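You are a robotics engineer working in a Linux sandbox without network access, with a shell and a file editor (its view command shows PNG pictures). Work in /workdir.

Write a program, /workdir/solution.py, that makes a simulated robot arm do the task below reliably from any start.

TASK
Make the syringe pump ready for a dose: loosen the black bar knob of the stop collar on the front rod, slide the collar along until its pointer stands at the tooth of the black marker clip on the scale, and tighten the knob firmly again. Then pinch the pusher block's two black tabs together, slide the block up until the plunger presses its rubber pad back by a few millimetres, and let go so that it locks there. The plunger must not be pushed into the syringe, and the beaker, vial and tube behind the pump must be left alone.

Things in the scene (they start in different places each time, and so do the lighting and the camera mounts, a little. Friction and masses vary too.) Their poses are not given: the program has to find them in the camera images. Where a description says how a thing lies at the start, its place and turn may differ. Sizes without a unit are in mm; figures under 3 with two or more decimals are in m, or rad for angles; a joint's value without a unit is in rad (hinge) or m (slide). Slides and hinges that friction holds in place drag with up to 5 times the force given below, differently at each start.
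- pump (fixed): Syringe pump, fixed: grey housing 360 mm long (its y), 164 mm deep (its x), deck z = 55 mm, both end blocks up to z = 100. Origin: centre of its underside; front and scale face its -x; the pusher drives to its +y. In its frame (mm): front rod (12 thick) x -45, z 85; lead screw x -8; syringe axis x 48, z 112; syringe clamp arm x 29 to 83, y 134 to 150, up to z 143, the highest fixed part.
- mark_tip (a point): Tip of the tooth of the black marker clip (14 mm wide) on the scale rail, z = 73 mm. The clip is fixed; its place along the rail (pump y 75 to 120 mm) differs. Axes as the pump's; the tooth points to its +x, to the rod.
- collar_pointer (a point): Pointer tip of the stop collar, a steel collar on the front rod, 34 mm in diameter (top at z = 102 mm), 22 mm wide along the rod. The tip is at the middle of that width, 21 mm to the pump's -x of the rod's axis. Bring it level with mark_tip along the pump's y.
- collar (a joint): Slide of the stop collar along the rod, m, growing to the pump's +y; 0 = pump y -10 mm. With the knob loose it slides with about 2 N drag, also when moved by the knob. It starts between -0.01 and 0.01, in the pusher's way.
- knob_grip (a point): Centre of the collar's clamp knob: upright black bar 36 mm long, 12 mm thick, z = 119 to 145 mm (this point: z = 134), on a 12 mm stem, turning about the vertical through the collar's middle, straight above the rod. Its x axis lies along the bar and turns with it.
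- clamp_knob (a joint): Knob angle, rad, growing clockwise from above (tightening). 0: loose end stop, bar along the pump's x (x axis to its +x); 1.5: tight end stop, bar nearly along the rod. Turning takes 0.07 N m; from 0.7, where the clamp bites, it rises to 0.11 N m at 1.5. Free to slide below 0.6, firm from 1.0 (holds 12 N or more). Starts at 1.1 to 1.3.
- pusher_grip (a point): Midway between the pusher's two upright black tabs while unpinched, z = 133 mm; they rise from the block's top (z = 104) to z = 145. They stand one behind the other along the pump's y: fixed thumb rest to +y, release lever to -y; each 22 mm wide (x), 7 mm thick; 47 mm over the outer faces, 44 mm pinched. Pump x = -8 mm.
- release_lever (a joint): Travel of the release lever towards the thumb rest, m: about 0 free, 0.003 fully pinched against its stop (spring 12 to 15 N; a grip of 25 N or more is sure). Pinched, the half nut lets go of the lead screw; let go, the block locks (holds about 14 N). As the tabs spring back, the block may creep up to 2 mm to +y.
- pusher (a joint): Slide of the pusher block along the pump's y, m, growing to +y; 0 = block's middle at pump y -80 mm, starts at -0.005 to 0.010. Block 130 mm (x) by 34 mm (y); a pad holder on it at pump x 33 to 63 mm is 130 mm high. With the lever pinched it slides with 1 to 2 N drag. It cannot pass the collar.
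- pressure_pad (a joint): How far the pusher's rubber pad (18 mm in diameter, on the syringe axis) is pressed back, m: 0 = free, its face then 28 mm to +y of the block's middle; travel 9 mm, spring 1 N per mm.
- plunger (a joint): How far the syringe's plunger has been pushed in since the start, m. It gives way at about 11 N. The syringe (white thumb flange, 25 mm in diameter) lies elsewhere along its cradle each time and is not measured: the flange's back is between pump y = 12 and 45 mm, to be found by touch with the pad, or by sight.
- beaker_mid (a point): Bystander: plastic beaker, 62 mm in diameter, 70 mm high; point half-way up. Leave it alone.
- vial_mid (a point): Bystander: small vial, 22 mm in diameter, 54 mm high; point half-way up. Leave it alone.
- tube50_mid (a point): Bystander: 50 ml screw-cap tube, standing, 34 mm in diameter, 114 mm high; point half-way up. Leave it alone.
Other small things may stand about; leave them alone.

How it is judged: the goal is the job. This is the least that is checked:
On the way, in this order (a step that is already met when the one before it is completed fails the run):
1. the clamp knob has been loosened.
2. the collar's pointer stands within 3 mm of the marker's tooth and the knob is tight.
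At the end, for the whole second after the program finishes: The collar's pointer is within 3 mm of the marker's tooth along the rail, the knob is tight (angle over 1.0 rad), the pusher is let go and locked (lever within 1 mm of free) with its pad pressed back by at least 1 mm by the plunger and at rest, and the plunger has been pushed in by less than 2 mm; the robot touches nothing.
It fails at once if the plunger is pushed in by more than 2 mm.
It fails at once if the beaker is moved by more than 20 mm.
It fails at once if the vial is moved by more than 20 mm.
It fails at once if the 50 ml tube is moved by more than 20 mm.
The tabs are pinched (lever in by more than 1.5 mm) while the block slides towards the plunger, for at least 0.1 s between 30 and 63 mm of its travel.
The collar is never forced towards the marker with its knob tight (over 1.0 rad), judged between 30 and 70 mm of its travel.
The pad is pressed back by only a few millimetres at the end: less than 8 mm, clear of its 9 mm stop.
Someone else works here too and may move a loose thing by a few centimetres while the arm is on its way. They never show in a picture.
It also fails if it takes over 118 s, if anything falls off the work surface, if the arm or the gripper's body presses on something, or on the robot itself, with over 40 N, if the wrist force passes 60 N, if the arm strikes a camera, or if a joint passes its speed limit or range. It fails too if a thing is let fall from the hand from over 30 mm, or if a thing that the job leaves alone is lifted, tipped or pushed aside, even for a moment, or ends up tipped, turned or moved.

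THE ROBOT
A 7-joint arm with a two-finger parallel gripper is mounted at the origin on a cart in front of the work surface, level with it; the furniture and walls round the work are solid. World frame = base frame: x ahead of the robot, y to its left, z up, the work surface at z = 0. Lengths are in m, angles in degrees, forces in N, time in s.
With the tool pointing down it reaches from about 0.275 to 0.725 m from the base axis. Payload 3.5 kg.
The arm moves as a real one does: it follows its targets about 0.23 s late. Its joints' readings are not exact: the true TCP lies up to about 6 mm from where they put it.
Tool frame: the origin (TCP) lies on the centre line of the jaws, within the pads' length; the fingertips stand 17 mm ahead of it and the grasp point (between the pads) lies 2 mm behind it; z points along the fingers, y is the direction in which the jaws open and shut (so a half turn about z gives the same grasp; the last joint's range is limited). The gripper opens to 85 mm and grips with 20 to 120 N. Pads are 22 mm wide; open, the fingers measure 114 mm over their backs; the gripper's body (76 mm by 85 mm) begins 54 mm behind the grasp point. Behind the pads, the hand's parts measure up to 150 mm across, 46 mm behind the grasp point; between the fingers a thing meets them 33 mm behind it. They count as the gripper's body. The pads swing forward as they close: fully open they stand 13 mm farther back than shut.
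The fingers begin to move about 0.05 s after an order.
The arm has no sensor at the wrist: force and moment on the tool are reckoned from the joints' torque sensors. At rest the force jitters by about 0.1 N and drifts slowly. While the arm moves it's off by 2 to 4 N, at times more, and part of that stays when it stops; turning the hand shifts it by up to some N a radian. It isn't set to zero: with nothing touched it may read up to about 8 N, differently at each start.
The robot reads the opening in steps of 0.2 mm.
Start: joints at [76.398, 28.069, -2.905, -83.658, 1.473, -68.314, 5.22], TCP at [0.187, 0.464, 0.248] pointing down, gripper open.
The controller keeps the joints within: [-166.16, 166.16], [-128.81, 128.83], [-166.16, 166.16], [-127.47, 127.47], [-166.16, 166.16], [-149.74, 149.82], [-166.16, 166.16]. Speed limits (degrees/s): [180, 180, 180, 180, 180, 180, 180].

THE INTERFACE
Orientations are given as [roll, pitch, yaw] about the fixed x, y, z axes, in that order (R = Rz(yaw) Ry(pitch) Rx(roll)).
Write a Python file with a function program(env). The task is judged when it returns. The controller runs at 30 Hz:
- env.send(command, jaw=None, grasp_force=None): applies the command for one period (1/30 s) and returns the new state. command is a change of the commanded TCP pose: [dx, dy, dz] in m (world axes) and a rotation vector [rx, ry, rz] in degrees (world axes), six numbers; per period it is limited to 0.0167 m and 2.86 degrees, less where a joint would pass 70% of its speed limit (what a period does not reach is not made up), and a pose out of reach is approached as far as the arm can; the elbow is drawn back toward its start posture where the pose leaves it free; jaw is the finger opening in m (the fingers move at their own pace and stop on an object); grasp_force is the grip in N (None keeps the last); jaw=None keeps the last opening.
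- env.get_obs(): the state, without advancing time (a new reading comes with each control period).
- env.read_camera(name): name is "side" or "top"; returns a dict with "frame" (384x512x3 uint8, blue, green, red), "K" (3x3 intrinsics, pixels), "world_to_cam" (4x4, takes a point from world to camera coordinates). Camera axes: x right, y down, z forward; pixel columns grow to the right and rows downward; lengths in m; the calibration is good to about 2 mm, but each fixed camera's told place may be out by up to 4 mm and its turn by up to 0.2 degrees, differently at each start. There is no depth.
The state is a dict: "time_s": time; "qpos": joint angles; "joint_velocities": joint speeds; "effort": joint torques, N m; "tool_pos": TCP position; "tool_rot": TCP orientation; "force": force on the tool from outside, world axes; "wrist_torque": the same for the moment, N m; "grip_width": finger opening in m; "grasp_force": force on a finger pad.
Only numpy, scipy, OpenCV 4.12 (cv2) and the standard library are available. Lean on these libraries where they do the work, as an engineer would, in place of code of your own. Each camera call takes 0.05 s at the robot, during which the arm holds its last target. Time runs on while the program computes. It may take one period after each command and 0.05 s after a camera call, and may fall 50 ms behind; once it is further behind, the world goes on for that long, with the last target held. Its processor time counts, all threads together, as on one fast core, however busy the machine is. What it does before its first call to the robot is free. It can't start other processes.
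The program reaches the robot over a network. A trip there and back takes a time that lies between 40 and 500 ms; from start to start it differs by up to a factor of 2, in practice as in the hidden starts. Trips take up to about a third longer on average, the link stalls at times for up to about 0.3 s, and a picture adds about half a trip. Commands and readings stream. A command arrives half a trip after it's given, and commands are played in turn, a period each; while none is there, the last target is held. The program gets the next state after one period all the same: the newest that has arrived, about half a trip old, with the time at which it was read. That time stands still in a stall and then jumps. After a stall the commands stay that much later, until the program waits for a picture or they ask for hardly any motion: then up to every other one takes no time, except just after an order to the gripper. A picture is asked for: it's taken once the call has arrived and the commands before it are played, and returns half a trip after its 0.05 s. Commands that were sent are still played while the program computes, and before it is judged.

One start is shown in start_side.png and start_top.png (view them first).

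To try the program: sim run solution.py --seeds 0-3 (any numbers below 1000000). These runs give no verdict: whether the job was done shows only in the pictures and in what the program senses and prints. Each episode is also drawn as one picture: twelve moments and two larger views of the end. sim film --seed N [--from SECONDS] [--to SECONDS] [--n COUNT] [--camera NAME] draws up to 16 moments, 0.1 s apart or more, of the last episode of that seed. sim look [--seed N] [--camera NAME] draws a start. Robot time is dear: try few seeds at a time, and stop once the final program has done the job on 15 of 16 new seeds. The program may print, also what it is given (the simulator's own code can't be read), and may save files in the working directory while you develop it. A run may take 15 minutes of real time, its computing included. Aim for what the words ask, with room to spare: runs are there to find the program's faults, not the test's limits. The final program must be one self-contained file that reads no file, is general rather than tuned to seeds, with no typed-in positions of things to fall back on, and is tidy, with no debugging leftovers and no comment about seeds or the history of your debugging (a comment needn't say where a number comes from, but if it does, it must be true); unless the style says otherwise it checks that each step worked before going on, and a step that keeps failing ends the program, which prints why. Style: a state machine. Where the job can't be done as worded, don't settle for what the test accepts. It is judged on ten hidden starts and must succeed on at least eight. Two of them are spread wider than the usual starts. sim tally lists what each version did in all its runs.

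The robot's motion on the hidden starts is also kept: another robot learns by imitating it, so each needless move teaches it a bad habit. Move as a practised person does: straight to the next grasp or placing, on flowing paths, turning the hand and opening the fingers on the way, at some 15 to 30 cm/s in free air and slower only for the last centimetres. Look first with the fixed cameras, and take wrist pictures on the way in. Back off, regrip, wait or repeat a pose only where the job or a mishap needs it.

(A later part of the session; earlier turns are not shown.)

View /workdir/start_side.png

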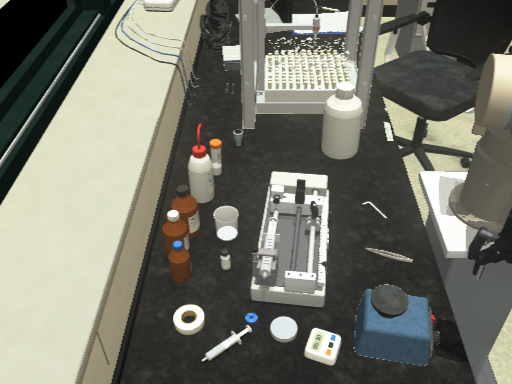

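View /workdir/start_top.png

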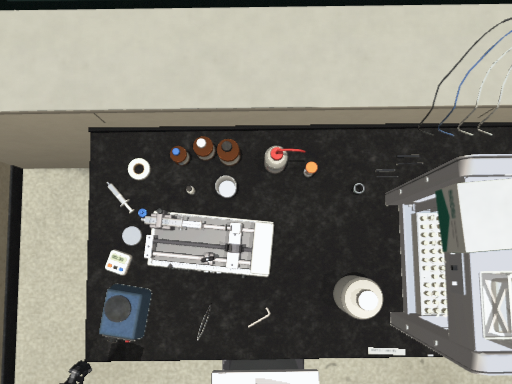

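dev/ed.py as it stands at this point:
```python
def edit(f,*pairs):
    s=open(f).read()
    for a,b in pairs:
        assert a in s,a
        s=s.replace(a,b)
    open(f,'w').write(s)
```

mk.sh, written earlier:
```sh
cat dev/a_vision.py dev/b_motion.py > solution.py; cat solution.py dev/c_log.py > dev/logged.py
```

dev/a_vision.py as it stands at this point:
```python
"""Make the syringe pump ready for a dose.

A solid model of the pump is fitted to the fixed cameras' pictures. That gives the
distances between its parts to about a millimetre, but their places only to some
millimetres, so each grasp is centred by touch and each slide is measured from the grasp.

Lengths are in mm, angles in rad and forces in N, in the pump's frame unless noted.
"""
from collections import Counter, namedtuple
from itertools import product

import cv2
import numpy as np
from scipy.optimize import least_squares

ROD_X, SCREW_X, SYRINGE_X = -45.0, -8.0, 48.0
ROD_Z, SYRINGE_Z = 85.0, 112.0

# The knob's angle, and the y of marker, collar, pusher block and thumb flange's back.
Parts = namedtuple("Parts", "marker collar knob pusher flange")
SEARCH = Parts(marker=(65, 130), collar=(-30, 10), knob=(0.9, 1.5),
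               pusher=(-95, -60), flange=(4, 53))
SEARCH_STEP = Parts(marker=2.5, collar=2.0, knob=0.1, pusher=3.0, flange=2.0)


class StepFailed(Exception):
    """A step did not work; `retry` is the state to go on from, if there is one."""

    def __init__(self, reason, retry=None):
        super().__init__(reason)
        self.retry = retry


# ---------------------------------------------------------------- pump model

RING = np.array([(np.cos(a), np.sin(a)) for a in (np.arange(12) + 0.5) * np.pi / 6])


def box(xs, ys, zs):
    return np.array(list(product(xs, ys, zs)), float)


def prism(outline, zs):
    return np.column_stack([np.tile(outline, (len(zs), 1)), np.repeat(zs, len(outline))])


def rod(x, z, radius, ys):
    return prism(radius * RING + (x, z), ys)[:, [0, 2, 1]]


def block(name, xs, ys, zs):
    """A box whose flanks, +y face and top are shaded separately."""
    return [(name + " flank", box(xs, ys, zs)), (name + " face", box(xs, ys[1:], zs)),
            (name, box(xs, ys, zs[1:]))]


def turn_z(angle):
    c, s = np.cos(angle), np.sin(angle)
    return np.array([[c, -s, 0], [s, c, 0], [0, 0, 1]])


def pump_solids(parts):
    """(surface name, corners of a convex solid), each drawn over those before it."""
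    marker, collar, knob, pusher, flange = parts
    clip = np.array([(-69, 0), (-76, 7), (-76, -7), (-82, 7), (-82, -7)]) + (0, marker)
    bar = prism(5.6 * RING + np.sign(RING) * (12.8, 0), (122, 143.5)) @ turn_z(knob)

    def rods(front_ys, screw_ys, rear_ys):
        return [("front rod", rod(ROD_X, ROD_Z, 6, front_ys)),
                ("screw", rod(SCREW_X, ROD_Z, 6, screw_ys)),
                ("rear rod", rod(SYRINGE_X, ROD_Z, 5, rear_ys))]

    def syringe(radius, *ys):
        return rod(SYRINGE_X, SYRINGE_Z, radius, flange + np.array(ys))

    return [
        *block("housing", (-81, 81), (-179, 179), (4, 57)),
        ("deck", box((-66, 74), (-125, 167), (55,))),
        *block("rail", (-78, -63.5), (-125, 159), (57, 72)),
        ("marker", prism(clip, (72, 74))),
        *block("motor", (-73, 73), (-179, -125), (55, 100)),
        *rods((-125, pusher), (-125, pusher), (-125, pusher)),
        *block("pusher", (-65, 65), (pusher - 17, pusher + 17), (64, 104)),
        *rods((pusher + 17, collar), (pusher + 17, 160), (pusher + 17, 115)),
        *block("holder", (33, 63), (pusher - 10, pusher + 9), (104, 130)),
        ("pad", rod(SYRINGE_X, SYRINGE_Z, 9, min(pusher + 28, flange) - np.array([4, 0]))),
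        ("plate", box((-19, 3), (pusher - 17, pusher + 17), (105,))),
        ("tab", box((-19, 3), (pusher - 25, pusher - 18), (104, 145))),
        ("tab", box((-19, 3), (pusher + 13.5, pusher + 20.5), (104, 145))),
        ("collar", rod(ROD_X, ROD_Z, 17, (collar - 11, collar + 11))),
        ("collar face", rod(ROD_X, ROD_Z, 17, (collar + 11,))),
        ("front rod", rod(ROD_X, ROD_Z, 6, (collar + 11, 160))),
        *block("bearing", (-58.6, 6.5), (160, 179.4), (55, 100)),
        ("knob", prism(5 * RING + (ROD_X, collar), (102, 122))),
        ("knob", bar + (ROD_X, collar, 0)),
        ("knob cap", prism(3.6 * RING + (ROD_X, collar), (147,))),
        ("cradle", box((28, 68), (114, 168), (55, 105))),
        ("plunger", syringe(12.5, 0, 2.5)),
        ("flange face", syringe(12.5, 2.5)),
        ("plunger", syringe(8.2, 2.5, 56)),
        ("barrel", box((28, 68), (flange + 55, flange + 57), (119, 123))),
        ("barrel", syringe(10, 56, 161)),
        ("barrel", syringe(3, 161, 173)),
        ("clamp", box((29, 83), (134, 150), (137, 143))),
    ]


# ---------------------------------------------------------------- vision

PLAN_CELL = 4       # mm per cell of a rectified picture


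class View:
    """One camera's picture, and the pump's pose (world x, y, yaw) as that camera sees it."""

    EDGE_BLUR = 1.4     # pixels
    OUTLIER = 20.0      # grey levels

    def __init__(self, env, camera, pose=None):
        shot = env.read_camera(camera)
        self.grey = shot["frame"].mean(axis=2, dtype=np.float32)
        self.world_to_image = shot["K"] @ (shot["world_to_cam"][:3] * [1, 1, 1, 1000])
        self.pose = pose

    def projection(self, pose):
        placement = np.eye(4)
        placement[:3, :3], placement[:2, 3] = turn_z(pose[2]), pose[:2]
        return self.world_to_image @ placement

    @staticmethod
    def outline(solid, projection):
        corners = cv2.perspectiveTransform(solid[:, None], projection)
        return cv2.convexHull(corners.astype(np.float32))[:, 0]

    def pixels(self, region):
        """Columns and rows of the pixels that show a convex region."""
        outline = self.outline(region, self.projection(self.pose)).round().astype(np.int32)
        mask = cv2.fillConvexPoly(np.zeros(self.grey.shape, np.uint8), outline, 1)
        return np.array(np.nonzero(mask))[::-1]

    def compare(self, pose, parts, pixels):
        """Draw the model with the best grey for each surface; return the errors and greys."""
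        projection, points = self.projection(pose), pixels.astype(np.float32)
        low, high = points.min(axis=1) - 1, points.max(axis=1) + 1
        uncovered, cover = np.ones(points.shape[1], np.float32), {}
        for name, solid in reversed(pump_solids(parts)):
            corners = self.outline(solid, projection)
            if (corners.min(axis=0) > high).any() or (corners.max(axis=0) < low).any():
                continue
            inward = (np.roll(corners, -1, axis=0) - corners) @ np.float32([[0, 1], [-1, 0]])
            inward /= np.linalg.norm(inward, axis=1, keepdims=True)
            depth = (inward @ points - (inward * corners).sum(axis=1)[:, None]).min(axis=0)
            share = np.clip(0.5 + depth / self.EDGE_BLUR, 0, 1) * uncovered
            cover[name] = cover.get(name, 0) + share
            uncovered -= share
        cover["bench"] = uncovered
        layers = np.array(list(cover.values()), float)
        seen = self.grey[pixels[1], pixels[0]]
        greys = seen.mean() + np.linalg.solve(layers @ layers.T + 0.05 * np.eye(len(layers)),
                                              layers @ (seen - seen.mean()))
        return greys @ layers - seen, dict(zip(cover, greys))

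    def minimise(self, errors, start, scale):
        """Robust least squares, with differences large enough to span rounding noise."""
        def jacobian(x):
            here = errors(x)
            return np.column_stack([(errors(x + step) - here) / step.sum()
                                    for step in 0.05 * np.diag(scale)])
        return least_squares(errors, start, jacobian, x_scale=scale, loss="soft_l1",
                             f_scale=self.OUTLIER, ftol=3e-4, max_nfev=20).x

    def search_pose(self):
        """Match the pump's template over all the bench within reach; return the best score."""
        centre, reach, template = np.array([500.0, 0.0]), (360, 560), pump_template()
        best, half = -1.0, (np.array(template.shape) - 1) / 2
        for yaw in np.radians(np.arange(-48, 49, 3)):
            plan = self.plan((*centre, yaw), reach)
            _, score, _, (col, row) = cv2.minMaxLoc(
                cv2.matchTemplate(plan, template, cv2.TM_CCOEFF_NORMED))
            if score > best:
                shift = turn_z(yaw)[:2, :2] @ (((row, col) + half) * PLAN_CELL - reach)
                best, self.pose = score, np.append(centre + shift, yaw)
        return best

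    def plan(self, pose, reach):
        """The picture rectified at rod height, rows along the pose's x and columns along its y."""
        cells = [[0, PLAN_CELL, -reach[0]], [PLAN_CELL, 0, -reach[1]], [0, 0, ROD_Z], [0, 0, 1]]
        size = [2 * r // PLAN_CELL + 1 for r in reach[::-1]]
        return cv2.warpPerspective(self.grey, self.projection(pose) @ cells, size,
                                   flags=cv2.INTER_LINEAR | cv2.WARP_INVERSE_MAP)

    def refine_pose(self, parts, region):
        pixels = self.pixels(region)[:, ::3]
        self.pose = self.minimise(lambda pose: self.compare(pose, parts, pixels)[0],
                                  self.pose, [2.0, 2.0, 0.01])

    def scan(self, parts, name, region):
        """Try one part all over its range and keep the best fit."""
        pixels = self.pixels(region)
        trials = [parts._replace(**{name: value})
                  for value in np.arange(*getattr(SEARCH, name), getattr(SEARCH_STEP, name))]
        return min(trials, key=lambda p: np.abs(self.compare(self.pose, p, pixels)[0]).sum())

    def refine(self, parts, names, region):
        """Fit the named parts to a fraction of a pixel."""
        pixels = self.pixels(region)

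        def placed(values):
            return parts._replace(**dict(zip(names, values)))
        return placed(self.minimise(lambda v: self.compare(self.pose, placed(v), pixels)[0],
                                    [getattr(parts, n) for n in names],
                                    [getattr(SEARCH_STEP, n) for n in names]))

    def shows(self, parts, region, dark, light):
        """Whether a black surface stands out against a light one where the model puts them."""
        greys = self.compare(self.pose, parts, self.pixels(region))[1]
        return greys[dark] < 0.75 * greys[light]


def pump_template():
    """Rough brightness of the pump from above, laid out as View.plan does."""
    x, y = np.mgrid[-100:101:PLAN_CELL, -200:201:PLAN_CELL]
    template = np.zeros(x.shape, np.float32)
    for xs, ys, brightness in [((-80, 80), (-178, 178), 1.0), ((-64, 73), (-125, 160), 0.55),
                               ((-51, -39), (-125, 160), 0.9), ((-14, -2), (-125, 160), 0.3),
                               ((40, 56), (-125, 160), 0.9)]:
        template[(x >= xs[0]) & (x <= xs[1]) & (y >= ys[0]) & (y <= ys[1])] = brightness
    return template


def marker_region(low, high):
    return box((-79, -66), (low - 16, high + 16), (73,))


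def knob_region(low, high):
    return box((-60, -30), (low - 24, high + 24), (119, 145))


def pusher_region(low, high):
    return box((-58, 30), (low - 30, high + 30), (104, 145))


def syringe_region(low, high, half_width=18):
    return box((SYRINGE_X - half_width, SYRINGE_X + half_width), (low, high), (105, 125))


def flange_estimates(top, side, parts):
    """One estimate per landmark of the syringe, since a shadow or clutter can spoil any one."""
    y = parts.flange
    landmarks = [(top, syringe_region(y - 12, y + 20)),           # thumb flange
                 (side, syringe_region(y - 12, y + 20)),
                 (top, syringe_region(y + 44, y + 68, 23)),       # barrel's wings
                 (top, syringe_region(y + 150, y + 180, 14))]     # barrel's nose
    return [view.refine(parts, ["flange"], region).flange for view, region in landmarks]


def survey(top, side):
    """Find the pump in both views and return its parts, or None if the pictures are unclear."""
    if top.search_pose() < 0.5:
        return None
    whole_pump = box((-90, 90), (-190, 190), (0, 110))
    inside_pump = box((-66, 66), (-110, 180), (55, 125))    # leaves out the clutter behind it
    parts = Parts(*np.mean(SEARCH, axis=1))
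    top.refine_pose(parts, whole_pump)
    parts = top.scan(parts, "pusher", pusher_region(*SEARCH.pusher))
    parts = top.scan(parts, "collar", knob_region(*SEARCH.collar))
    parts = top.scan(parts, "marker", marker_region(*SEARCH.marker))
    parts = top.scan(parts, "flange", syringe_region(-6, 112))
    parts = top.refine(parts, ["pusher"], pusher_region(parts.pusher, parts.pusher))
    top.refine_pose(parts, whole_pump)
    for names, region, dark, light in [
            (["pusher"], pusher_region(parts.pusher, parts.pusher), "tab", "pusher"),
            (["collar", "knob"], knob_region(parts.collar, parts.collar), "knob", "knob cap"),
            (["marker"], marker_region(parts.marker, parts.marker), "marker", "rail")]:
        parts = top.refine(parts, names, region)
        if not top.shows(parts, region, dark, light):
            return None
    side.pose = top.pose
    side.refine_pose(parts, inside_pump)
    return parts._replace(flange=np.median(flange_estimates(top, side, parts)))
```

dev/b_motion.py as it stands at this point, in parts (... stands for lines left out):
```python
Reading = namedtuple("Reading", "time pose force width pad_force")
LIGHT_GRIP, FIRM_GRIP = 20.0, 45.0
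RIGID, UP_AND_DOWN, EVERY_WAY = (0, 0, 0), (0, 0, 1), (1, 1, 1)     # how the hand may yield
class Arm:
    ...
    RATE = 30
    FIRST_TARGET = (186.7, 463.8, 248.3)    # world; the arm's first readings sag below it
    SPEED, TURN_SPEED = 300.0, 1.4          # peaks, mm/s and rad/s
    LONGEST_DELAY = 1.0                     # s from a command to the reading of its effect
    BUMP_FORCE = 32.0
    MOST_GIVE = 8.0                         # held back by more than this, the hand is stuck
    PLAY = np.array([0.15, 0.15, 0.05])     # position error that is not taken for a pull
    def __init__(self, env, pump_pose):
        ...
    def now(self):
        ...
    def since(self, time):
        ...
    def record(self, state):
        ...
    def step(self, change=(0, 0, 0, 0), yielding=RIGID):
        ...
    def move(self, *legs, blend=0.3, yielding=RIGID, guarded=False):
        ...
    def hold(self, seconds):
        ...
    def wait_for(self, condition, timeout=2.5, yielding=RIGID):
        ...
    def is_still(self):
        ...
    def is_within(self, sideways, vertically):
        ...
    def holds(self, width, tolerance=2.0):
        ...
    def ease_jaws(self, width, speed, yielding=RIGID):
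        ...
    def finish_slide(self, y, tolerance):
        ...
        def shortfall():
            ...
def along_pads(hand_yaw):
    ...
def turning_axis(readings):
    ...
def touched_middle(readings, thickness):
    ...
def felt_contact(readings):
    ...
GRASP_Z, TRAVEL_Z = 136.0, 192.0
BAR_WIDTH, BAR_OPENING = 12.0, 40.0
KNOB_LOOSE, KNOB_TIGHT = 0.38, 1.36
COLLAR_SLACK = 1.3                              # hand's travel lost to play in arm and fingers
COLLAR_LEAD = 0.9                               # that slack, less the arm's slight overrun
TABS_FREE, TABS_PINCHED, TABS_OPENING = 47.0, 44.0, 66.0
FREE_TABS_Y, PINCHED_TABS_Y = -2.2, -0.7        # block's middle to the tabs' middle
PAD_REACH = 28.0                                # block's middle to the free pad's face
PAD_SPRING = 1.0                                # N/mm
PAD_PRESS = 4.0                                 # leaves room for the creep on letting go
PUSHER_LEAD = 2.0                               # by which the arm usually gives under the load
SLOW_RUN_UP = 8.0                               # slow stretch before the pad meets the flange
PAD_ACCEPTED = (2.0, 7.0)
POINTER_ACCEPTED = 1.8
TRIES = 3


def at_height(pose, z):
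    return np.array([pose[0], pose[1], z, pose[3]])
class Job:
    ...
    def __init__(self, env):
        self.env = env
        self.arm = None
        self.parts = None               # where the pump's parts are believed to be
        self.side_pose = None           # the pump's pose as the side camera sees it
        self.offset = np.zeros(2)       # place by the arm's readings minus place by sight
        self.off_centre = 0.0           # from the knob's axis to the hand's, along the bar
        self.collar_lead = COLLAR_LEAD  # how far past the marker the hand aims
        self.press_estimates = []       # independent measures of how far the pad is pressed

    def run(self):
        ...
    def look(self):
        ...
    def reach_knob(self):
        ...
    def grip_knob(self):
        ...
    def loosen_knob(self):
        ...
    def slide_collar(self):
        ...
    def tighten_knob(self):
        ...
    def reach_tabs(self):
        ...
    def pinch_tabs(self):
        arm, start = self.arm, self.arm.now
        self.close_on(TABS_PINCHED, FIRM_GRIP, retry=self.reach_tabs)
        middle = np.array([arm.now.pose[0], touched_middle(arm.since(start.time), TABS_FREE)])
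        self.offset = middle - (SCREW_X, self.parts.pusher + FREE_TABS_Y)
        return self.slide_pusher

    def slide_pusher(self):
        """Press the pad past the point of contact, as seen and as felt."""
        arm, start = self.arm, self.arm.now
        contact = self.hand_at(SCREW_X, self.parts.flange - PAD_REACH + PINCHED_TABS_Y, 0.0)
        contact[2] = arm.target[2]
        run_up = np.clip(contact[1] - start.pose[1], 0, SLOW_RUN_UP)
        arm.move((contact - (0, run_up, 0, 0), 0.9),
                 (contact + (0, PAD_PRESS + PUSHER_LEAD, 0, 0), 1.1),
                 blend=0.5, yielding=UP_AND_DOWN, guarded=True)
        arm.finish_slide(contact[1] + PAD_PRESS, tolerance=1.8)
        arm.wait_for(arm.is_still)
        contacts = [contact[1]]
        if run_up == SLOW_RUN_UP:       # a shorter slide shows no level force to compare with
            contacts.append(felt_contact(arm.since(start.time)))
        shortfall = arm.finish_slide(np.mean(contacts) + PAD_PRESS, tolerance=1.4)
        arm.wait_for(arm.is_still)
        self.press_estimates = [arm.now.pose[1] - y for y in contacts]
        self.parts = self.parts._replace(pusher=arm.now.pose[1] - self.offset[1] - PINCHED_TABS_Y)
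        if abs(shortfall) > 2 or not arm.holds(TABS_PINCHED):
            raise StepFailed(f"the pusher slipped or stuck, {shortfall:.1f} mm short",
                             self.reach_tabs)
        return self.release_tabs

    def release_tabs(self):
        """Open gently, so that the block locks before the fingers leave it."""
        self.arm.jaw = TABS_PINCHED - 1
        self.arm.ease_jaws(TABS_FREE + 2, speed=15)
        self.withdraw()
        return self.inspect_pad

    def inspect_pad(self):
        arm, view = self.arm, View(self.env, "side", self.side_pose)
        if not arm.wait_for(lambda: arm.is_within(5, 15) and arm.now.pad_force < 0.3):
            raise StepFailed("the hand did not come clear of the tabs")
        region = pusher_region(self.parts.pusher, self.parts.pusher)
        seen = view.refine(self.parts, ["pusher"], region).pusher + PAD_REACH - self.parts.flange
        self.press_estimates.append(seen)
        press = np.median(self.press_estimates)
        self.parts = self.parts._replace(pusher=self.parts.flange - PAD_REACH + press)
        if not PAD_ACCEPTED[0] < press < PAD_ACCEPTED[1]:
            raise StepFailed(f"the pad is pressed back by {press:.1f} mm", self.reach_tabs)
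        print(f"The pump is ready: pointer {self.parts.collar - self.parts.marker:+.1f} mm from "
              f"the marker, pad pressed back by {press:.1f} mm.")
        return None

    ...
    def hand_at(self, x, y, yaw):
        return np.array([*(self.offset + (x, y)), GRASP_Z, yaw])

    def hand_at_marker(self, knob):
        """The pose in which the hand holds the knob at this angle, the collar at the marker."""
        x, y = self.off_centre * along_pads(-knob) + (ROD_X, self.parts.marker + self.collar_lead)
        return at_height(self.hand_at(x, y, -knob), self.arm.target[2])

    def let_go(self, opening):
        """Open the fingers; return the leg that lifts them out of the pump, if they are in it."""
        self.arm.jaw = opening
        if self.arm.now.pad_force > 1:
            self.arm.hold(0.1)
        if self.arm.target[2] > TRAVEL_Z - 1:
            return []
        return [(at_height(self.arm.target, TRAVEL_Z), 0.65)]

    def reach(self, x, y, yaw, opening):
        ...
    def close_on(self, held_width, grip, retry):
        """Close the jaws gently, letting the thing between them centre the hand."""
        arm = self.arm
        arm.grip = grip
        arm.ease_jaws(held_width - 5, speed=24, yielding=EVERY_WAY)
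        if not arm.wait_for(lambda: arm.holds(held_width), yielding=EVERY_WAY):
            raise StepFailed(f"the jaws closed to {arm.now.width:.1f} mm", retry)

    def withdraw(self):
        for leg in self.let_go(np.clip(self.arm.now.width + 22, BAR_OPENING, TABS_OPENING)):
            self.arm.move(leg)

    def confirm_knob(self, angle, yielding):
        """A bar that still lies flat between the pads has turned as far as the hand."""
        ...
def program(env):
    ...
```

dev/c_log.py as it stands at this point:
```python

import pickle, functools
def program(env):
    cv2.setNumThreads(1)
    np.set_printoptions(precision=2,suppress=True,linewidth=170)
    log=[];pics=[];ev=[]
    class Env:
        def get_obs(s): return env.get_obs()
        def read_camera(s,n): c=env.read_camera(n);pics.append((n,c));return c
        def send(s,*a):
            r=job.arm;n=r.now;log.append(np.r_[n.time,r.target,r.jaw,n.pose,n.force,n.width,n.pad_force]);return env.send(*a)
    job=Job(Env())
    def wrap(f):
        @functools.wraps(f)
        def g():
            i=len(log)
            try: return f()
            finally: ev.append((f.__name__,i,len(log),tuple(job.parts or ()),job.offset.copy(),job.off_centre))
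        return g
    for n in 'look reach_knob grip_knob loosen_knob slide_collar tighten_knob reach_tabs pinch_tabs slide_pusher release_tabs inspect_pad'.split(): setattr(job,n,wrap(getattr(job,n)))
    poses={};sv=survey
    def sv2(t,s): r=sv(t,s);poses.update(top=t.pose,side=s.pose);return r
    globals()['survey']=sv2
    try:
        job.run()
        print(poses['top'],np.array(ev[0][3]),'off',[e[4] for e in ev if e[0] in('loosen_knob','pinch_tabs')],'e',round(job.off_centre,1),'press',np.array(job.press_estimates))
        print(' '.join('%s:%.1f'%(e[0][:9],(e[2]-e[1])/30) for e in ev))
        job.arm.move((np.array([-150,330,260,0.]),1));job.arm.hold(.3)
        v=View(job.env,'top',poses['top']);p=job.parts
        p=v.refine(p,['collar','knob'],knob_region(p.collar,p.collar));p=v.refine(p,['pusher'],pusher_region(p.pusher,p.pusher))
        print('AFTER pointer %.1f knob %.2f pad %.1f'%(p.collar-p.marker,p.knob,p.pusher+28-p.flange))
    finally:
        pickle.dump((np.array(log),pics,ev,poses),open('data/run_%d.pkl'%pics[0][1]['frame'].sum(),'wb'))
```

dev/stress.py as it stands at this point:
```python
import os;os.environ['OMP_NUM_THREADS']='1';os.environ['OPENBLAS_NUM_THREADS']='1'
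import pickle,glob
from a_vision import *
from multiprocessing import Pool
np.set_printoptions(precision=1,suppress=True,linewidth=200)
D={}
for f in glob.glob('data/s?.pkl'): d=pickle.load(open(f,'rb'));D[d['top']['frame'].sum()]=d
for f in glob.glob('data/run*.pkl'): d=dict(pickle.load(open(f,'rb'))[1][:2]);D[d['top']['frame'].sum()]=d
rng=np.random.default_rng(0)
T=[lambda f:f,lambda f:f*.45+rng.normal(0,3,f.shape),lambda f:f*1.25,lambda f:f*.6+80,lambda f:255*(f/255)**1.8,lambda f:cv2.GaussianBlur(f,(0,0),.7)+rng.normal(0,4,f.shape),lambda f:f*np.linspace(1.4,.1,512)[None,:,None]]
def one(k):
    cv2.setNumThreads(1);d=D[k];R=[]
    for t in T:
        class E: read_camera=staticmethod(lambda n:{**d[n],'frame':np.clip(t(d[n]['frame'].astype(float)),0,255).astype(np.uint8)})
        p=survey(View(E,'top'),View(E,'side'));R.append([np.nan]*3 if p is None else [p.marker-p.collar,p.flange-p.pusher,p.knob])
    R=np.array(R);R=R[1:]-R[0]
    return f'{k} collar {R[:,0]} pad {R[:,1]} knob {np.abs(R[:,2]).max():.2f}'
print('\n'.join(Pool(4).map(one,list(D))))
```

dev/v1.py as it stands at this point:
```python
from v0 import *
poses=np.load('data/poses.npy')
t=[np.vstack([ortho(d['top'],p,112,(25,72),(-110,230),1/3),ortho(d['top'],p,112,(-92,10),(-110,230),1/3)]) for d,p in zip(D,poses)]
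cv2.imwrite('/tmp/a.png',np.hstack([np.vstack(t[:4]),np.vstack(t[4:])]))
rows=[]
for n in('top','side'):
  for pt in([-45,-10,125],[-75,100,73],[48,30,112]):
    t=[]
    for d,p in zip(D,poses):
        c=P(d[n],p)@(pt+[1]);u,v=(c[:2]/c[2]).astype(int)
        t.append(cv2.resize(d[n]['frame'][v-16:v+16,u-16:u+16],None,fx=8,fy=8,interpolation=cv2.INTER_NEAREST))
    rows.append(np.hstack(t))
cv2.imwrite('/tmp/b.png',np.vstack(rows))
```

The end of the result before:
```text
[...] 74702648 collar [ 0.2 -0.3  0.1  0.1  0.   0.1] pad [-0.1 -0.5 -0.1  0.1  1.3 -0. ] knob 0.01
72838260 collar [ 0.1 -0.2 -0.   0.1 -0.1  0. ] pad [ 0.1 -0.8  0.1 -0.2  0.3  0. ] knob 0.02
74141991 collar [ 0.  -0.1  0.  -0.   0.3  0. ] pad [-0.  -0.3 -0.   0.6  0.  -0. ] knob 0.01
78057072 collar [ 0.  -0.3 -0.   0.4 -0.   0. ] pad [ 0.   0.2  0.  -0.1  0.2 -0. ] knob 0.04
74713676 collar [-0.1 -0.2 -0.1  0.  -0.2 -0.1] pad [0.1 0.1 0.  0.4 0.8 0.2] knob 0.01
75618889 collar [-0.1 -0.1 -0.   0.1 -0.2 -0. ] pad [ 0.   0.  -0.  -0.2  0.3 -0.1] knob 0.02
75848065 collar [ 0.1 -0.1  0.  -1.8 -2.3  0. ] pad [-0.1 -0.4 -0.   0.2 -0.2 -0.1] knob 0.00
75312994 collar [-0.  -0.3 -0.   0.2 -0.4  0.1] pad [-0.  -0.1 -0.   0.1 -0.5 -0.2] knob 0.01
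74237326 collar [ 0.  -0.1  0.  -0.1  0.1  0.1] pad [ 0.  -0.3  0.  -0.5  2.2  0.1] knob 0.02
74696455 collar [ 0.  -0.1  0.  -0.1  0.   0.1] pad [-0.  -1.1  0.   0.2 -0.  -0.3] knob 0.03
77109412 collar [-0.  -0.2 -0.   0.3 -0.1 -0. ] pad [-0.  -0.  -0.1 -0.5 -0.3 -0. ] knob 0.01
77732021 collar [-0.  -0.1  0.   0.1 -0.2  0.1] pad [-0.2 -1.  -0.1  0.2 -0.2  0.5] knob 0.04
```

```bash
cd /workdir/dev; python3 - <<'E'
from ed import edit
s=open('a_vision.py').read()
old=s[s.index('    def scan('):s.index('    def refine(')]
edit('a_vision.py',(old,'''    def misfits(self, trials, region):
        """Logarithm of the summed error of each trial, so that regions weigh alike."""
        pixels = self.pixels(region)
        return np.log([np.abs(self.compare(self.pose, p, pixels)[0]).sum() for p in trials])

'''),
("def flange_estimates",'''def scan(parts, name, *looks):
    """Try one part all over its range and keep what fits the (view, region) pairs best."""
    trials = [parts._replace(**{name: value})
              for value in np.arange(*getattr(SEARCH, name), getattr(SEARCH_STEP, name))]
    return trials[np.argmin(sum(view.misfits(trials, region) for view, region in looks))]


def flange_estimates'''),
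*[(f'top.scan(parts, "{n}", {r}_region(*SEARCH.{n}))',f'scan(parts, "{n}", (top, {r}_region(*SEARCH.{n})))') for n,r in(('pusher','pusher'),('collar','knob'),('marker','marker'))],
('top.scan(parts, "flange", syringe_region(-6, 112))','scan(parts, "flange", (top, syringe_region(-6, 112)))'),
("""    return parts._replace(flange=np.median(""","""    parts = scan(parts, "flange", (top, syringe_region(-6, 112)), (side, syringe_region(-6, 65)),
                 (side, syringe_region(160, 228, 14)))
    return parts._replace(flange=np.median("""),
("""y + 180, 14))]     # barrel's nose""","""y + 180, 14)),     # barrel's nose
                 (side, syringe_region(y + 150, y + 180, 14))]"""),
("""        ("barrel", syringe(3, 161""","""        ("barrel face", syringe(10, 161)),
        ("barrel", syringe(3, 161"""),
('    parts = scan(parts, "flange", (top, syringe_region(-6, 112)))\n',''))
s=open('b_motion.py').read()
edit('b_motion.py',(s[s.index('    def slide_pusher('):s.index('    def release_tabs(')],'''    def slide_pusher(self):
        arm, start = self.arm, self.arm.now
        contact = self.hand_at_flange()
        run_up = np.clip(contact[1] - start.pose[1], 0, SLOW_RUN_UP)
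        arm.move((contact - (0, run_up, 0, 0), 0.9),
                 (contact + (0, PAD_PRESS + PUSHER_LEAD, 0, 0), 1.1),
                 blend=0.5, yielding=UP_AND_DOWN, guarded=True)
        arm.finish_slide(contact[1] + PAD_PRESS, tolerance=1.8)
        arm.wait_for(arm.is_still)
        if run_up == SLOW_RUN_UP:       # a shorter slide shows no level force to compare with
            self.set_press_by_touch(start.time)
        press = arm.now.pose[1] - self.hand_at_flange()[1]
        self.confirm_press(press)
        if not arm.holds(TABS_PINCHED):
            raise StepFailed("the tabs slipped in the jaws", self.reach_tabs)
        return self.release_tabs

'''),
(s[s.index('        seen = view.refine('):s.index('        print(f"The pump is ready')],'''        seen = view.refine(self.parts, ["pusher"], region)
        press = (seen.pusher + self.parts.pusher) / 2 + PAD_REACH - self.parts.flange
        self.confirm_press(press)
'''),
("        self.press_estimates = []       # independent measures of how far the pad is pressed\n",""),
("    def let_go(",'''    def hand_at_flange(self):
        """The pose in which the hand holds the tabs, the pad just touching the flange."""
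        y = self.parts.flange - PAD_REACH + PINCHED_TABS_Y
        return at_height(self.hand_at(SCREW_X, y, 0.0), self.arm.target[2])

    def let_go('''),
("    def withdraw(",'''    def set_press_by_touch(self, slide_start):
        """Correct the flange's place by where it was felt; touch wins a clear disagreement."""
        arm, seen_flange, seen_contact = self.arm, self.parts.flange, self.hand_at_flange()[1]
        for _ in range(5):
            surprise = felt_contact(arm.since(slide_start)) - seen_contact
            trust = np.interp(abs(surprise), (2.0, 3.5), (0.5, 1.0))
            self.parts = self.parts._replace(flange=seen_flange + trust * surprise)
            goal = self.hand_at_flange()[1] + PAD_PRESS
            far_enough = goal - arm.now.pose[1] < PAD_TOLERANCE
            arm.finish_slide(goal, PAD_TOLERANCE)
            arm.wait_for(arm.is_still)
            if far_enough:
                return
        raise StepFailed("the plunger was not felt")

    def withdraw('''),
("\n\ndef program(",'''
    def confirm_press(self, press):
        self.parts = self.parts._replace(pusher=self.parts.flange - PAD_REACH + press)
        if not PAD_ACCEPTED[0] < press < PAD_ACCEPTED[1]:
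            raise StepFailed(f"the pad is pressed back by {press:.1f} mm", self.reach_tabs)


def program('''),("PAD_ACCEPTED = (2.0, 7.0)","PAD_TOLERANCE = 1.4\nPAD_ACCEPTED = (2.2, 7.0)"))
edit('c_log.py',(",'press',np.array(job.press_estimates))",",'flange by touch %+.1f'%(job.parts.flange-ev[0][3][4]))"))
edit('stress.py',("p=survey(View(E,'top'),View(E,'side'));","a,b=View(E,'top'),View(E,'side');p=survey(a,b);fl=np.array(flange_estimates(a,b,p))-p.flange if not R else fl;k==75848065 and print(np.array(p));"),(":.2f}'",":.2f} {fl}'"))
E
cd ..; sh dev/mk.sh; python3 dev/stress.py; python3 -c "
import pickle,cv2
p=pickle.load(open('data/run_75848065.pkl','rb'))[1]
cv2.imwrite('/tmp/a.png',cv2.resize(p[0][1]['frame'][200:310,190:350],None,fx=9,fy=9,interpolation=cv2.INTER_NEAREST))"
```

View /tmp/a.png

```text
[ 81.2  -8.    1.3 -73.7  42.5]
[ 81.4  -8.    1.3 -73.6  42.6]
[ 81.3  -7.9   1.3 -73.4  42.2]
[ 81.2  -8.1   1.3 -73.7  42.5]
[ 81.2  -6.3   1.3 -73.9  42.6]
[ 80.9  -6.1   1.3 -73.9  41.9]
[ 80.8  -8.5   1.3 -74.1  42.2]
75136381 collar [-0.  -0.2 -0.1 -0.1 -0.2  0. ] pad [ 0.1 -0.9 -0.1  0.3 -1.5 -0.1] knob 0.03 [-0.4 -0.   0.7  0.6 -3.6]
78344068 collar [-0.1 -0.1 -0.1 -0.   0.2  0. ] pad [ 0.1 -1.8  0.2  0.1  0.1  0.1] knob 0.02 [-0.   1.7  2.6  2.  -2.1]
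74702648 collar [ 0.2 -0.3  0.1  0.1  0.   0.1] pad [ 0.  -0.1 -0.  -0.   0.1 -0.1] knob 0.01 [-0.1  1.1  1.   0.  -3.2]
72838260 collar [ 0.1 -0.2 -0.   0.1 -0.1  0. ] pad [ 0.  -0.8  0.  -0.3 -0.3 -0.1] knob 0.02 [ 3.1  0.6  1.  -0.  -2. ]
74141991 collar [ 0.  -0.1  0.   0.   0.4  0. ] pad [-0.  -0.1 -0.   0.1 -0.  -0.1] knob 0.03 [ 2.1  0.3  0.  -0.1 -3.3]
78057072 collar [ 0.1 -0.3 -0.   0.4 -0.   0. ] pad [-0.1 -0.4 -0.1 -0.1 -0.6  0.1] knob 0.04 [ 1.5  0.   0.3 -0.5 -4. ]
74713676 collar [-0.2 -0.2 -0.1  0.  -0.2 -0.1] pad [ 0.1 -1.5  0.   0.2  0.6 -0. ] knob 0.01 [ 1.   0.2  0.  -1.  -5. ]
75618889 collar [-0.1 -0.1 -0.   0.1 -0.2 -0. ] pad [-1.  -0.8 -1.  -0.3 -1.1 -0.1] knob 0.02 [ 1.5 -1.   0.6  0.  -3.8]
75848065 collar [ 0.1 -0.1  0.  -1.8 -2.3  0. ] pad [-0.1 -0.6  0.   0.3 -0.4  0.1] knob 0.00 [ 0.7 -0.   0.2 -0.5 -4.4]
75312994 collar [-0.  -0.3 -0.1  0.2 -0.4  0.1] pad [-0.  -0.2 -0.   0.1 -0.6 -0. ] knob 0.01 [ 1.  -0.2  0.1  0.  -4.2]
74237326 collar [ 0.  -0.1  0.  -0.1  0.1  0.1] pad [-0.1 -0.5  0.   0.1  0.6  0.3] knob 0.02 [ 0.3 -0.   1.5 -0.1 -3. ]
74696455 collar [ 0.  -0.1  0.  -0.1  0.   0. ] pad [-0.1 -3.8 -0.   0.  -0.5 -0.3] knob 0.03 [ 1.6  0.2 -0.2 -0.  -3.9]
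77109412 collar [-0.  -0.2 -0.   0.3 -0.1 -0. ] pad [-0.1  0.  -0.  -0.6 -0.2 -0.1] knob 0.01 [ 0.8 -0.8 -0.  -1.   0.2]
77732021 collar [-0.  -0.1  0.   0.1 -0.2  0. ] pad [ 0.3 -1.  -0.2  0.4 -0.4 -0.2] knob 0.04 [-0.2  0.6  0.4 -0.2 -3.3]
```

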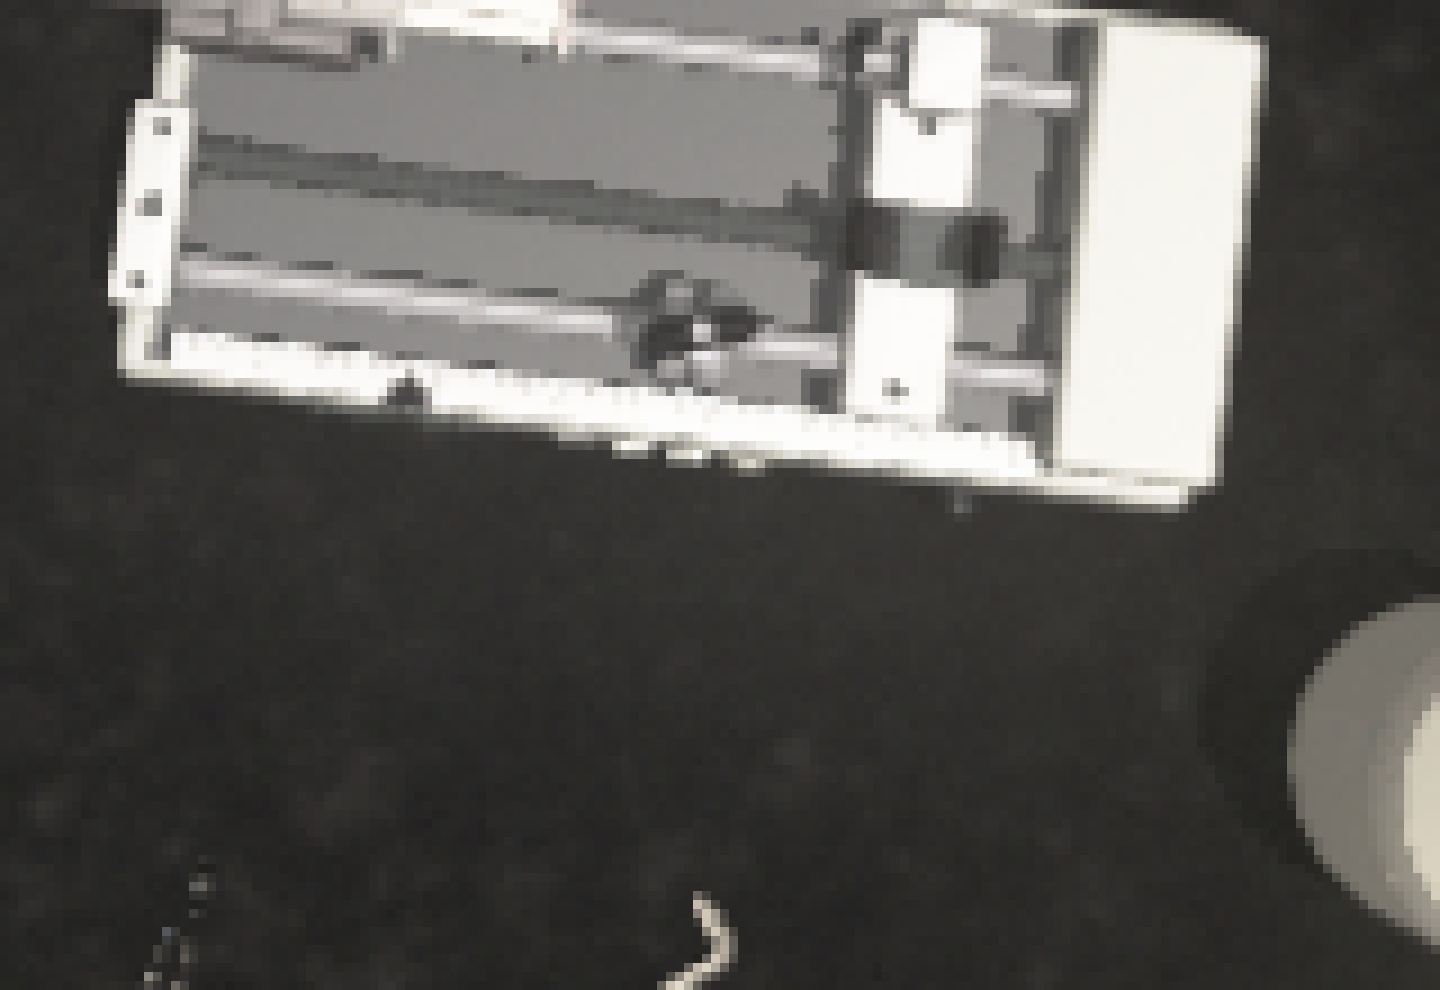

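```bash
cd /workdir/dev; python3 - <<'E'
from ed import edit
edit('a_vision.py',("""        ("barrel", syringe(10, 56, 161)),
        ("barrel face", syringe(10, 161)),
        ("barrel", syringe(3, 161, 173)),""","""        ("barrel", syringe(10, 56, 159)),
        ("barrel nose", np.vstack([syringe(10, 159), syringe(3, 163.5)])),
        ("barrel", syringe(3, 163.5, 173)),"""),
("0.05 * np.eye","0.2 * np.eye"),
("def flange_estimates",'''def collar_estimates(top, side, parts):
    """From the whole knob in both views, and from its bright cap alone."""
    y = parts.collar
    landmarks = [(top, knob_region(y, y)), (side, knob_region(y, y)),
                 (top, box((ROD_X - 5, ROD_X + 5), (y - 8, y + 8), (147,)))]
    return [view.refine(parts, ["collar"], region).collar for view, region in landmarks]


def flange_estimates'''),
("parts._replace(flange=np.median(","parts._replace(collar=np.median(collar_estimates(top, side, parts)),\n                          flange=np.median("))
edit('stress.py',(";k==75848065 and print(np.array(p))",""),("fl=np.array(flange_estimates(a,b,p))-p.flange","fl=np.r_[np.array(flange_estimates(a,b,p))-p.flange,np.array(collar_estimates(a,b,p))-p.collar]"))
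E
cd ..; sh dev/mk.sh; python3 dev/stress.py
```

```text
75136381 collar [ 0.1 -0.2  0.   0.2 -0.3  0.1] pad [-0.  -1.2  0.1  0.5 -1.5 -0.1] knob 0.03 [-0.3 -0.   0.8 10.7 -2.8  0.1  0.  -0.4]
78344068 collar [-0.1 -0.2  0.   0.   0.2 -0.1] pad [-0.  -3.8 -0.  -0.3 -0.8 -0. ] knob 0.02 [ 0.1 -0.8  0.   0.4 -3.7  0.4 -0.3 -0. ]
74702648 collar [-0.  -0.2 -0.   0.2 -0.1 -0. ] pad [-0.  -0.2 -0.  -0.1 -0.3 -0.1] knob 0.02 [ 2.   0.4  0.4 -0.  -3.1  0.6 -0.8  0. ]
72838260 collar [ 0.1 -0.1  0.   0.1 -0.1  0. ] pad [-0.  -1.2 -0.2 -0.  -0.2  0.2] knob 0.02 [ 2.6 -0.   0.4  0.7 -1.5 -0.  -1.5  0.1]
74141991 collar [ 0.1 -0.   0.  -0.   0.5 -0. ] pad [ 0.  -0.2  0.  -0.  -0.1 -0.1] knob 0.02 [ 2.   0.3 -0.1 -0.  -3.1  0.4 -0.6  0. ]
78057072 collar [ 0.  -0.3 -0.   0.3  0.2  0.4] pad [-0.   0.1  0.  -0.2 -0.8 -0.1] knob 0.04 [ 0.9 -0.2 -0.   0.3 -3.  -0.3  0.3 -0. ]
74713676 collar [-0.2 -0.3 -0.2  0.1 -0.2 -0.2] pad [ 0.1 -0.3  0.   0.3  0.7 -0. ] knob 0.01 [ 1.   0.1  0.  -0.2 -4.6 -0.2  0.   0.1]
75618889 collar [-0.1 -0.1 -0.  -0.  -0.1 -0. ] pad [-0.  -0.1 -0.  -0.4 -0.4 -0.1] knob 0.02 [ 0.9 -1.7 -0.   0.1 -2.8 -0.1  1.   0. ]
75848065 collar [ 0.3 -0.1  0.1  0.3 -0.5 -0.1] pad [-0.  -0.1 -0.1  0.   0.  -0.1] knob 0.00 [ 0.5 -0.2  0.   0.1 -4.1  0.3  0.  -0.5]
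75312994 collar [ 0.1 -0.3  0.   0.   1.   0.2] pad [-0.1 -0.2 -0.  -0.  -0.8 -0.1] knob 0.01 [ 0.9 -0.5 -0.   0.1 -3.6  0.9 -0.7 -0. ]
74237326 collar [ 0.1  0.   0.   0.   0.3 -0. ] pad [0.1 0.2 0.  0.2 0.9 0. ] knob 0.02 [-0.  -0.2  1.3  0.5 -3.   0.1 -1.1 -0. ]
74696455 collar [-0.1 -0.1  0.   0.  -0.1 -0. ] pad [-0.1 -0.9 -0.  -0.  -0.7 -0.1] knob 0.03 [ 1.4  0.  -0.4  0.3 -2.8  0.6 -1.4 -0. ]
77109412 collar [ 0.  -0.1  0.1  0.2  0.1  0. ] pad [-0.1  0.  -0.  -0.1 -0.2 -0.1] knob 0.01 [ 0.8 -0.9 -0.  -0.4  1.9 -0.1  0.7 -0. ]
77732021 collar [ 0. -0. -0. -0.  0. -0.] pad [-0.2 -1.4 -0.1  0.  -0.8  0.3] knob 0.04 [-0.7  0.2 -0.   2.6 -2.7  0.7 -0.6  0. ]
```

```bash
cd /workdir/dev; python3 - <<'E'
from ed import edit
edit('a_vision.py',("""y + 180, 14)),     # barrel's nose
                 (side, syringe_region(y + 150, y + 180, 14))]""","""y + 180, 14))]     # barrel's nose"""))
E
cd ..; sh dev/mk.sh; python3 dev/stress.py | cut -c1-90; sim run dev/logged.py --seeds 20-22 | grep -v drawn
for d in -6 4; do sed "s/poses.update(top=t.pose,side=s.pose);return r/poses.update(top=t.pose,side=s.pose);poses['f']=r.flange;return r._replace(flange=r.flange+($d))/; s/p.pusher+28-p.flange/p.pusher+28-poses['f']/" dev/logged.py > dev/fault.py; echo "flange error $d"; sim run dev/fault.py --seeds $((29+d)) | grep -v drawn; done
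```

```text
75136381 collar [ 0.1 -0.2  0.   0.2 -0.3  0.1] pad [-0.3 -1.  -0.1  0.5 -0.8  0. ] knob 0
78344068 collar [-0.1 -0.2  0.   0.   0.2 -0.1] pad [ 0.  -4.1  0.  -0.1 -0.8  0. ] knob 0
74702648 collar [-0.  -0.2 -0.   0.2 -0.1 -0. ] pad [-0.2 -0.2 -0.  -0.  -0.3 -0. ] knob 0
72838260 collar [ 0.1 -0.1  0.   0.1 -0.1  0. ] pad [ 0.  -0.6 -0.   0.  -0.3  0.1] knob 0
74141991 collar [ 0.1 -0.   0.  -0.   0.5 -0. ] pad [-0.1 -0.2 -0.  -0.1 -0.  -0. ] knob 0
78057072 collar [ 0.  -0.3 -0.   0.3  0.2  0.4] pad [ 0.   0.2  0.  -0.3 -0.4 -0.1] knob 0
74713676 collar [-0.2 -0.3 -0.2  0.1 -0.2 -0.2] pad [ 0.1 -0.2  0.   0.4  0.8  0.1] knob 0
75618889 collar [-0.1 -0.1 -0.  -0.  -0.1 -0. ] pad [-0.  -0.  -0.  -0.2 -0.2 -0.1] knob 0
75848065 collar [ 0.3 -0.1  0.1  0.3 -0.5 -0.1] pad [-0.  -0.1 -0.1  0.   0.1 -0.1] knob 0
75312994 collar [ 0.1 -0.3  0.   0.   1.   0.2] pad [-0.1 -0.1 -0.1 -0.  -0.7 -0.1] knob 0
74237326 collar [ 0.1  0.   0.   0.   0.3 -0. ] pad [ 0.   0.   0.   0.   0.6 -0. ] knob 0
74696455 collar [-0.1 -0.1  0.   0.  -0.1 -0. ] pad [-0.1 -0.8 -0.  -0.1 -0.5 -0.1] knob 0
77109412 collar [ 0.  -0.1  0.1  0.2  0.1  0. ] pad [-0.   0.2 -0.  -0.3 -0.1 -0.1] knob 0
77732021 collar [ 0. -0. -0. -0.  0. -0.] pad [-0.  -1.3 -0.   0.1 -0.1  0.3] knob 0.04 [-
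seed 20: ran (26.61 s, 0.57 s of it while the program computed)
  peaks (forces smoothed over 0.04 s; joint_speed as a share of its limit): {'wrist_N': 20.06, 'joint_speed': 0.49}
  printed:
    The pump is ready: pointer -0.9 mm from the marker, pad pressed back by 5.2 mm.
    [539.32 116.86   0.01] [ 80.09 -11.49   1.1  -83.32  28.32] off [array([3.05, 1.42]), array([3.49, 3.32])] e -0.1 flange by touch -0.2
    look:0.0 reach_kno:3.5 grip_knob:1.8 loosen_kn:1.8 slide_col:3.6 tighten_k:1.6 reach_tab:2.8 pinch_tab:1.4 slide_pus:2.2 release_t:1.2 inspect_p:0.0
    AFTER pointer -0.6 knob 1.25 pad 5.5
seed 21: ran (25.86 s, 0.66 s of it while the program computed)
  peaks (forces smoothed over 0.04 s; joint_speed as a share of its limit): {'wrist_N': 18.04, 'joint_speed': 0.53}
  printed:
    The pump is ready: pointer +0.5 mm from the marker, pad pressed back by 4.9 mm.
    [492.67  -3.03  -0.18] [119.74  -0.01   1.27 -82.13  34.19] off [array([ 4.74, -4.59]), array([ 4.95, -4.79])] e -5.7 flange by touch -0.4
    look:0.0 reach_kno:3.9 grip_knob:1.7 loosen_kn:1.9 slide_col:2.1 tighten_k:1.7 reach_tab:2.9 pinch_tab:1.5 slide_pus:2.3 release_t:1.2 inspect_p:0.0
    AFTER pointer 1.3 knob 1.30 pad 6.0
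seed 22: ran (26.4 s, 0.53 s of it while the program computed)
  peaks (forces smoothed over 0.04 s; joint_speed as a share of its limit): {'wrist_N': 15.68, 'joint_speed': 0.51}
  printed:
    The pump is ready: pointer -0.1 mm from the marker, pad pressed back by 4.1 mm.
    [539.15  27.35   0.07] [118.86  -9.86   1.1  -79.28  29.71] off [array([ 4.25, -2.12]), array([ 4.45, -2.2 ])] e -4.0 flange by touch +0.9
    look:0.0 reach_kno:3.8 grip_knob:1.8 loosen_kn:1.9 slide_col:2.1 tighten_k:1.8 reach_tab:3.0 pinch_tab:1.7 slide_pus:2.5 release_t:1.2 inspect_p:0.0
    AFTER pointer 0.0 knob 1.29 pad 5.1
3 run
flange error -6
seed 23: ran (28.57 s, 0.51 s of it while the program computed)
  peaks (forces smoothed over 0.04 s; joint_speed as a share of its limit): {'wrist_N': 15.85, 'joint_speed': 0.51}
  printed:
    The pump is ready: pointer -0.5 mm from the marker, pad pressed back by 4.1 mm.
    [553.13  65.84  -0.17] [111.77 -19.46   1.18 -77.67  21.05] off [array([ 2.97, -0.25]), array([ 3.16, -0.93])] e -1.3 flange by touch +7.5
    look:0.0 reach_kno:3.7 grip_knob:1.7 loosen_kn:1.9 slide_col:3.6 tighten_k:1.8 reach_tab:3.0 pinch_tab:1.6 slide_pus:3.6 release_t:1.2 inspect_p:0.0
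    AFTER pointer -0.4 knob 1.31 pad 5.4
1 run
flange error 4
seed 33: ran (29.06 s, 0.7 s of it while the program computed)
  peaks (forces smoothed over 0.04 s; joint_speed as a share of its limit): {'wrist_N': 16.34, 'joint_speed': 0.5}
  printed:
    The pump is ready: pointer +0.9 mm from the marker, pad pressed back by 4.5 mm.
    [525.6  133.24  -0.11] [ 91.85 -16.84   1.11 -79.4   34.19] off [array([ 4.7 , -2.56]), array([ 4.86, -2.39])] e -4.3 flange by touch -4.9
    look:0.0 reach_kno:3.5 grip_knob:1.7 loosen_kn:1.8 slide_col:2.2 tighten_k:1.6 reach_tab:3.0 pinch_tab:1.6 slide_pus:5.9 release_t:1.2 inspect_p:0.0
    AFTER pointer 1.7 knob 1.31 pad 4.0
1 run
```

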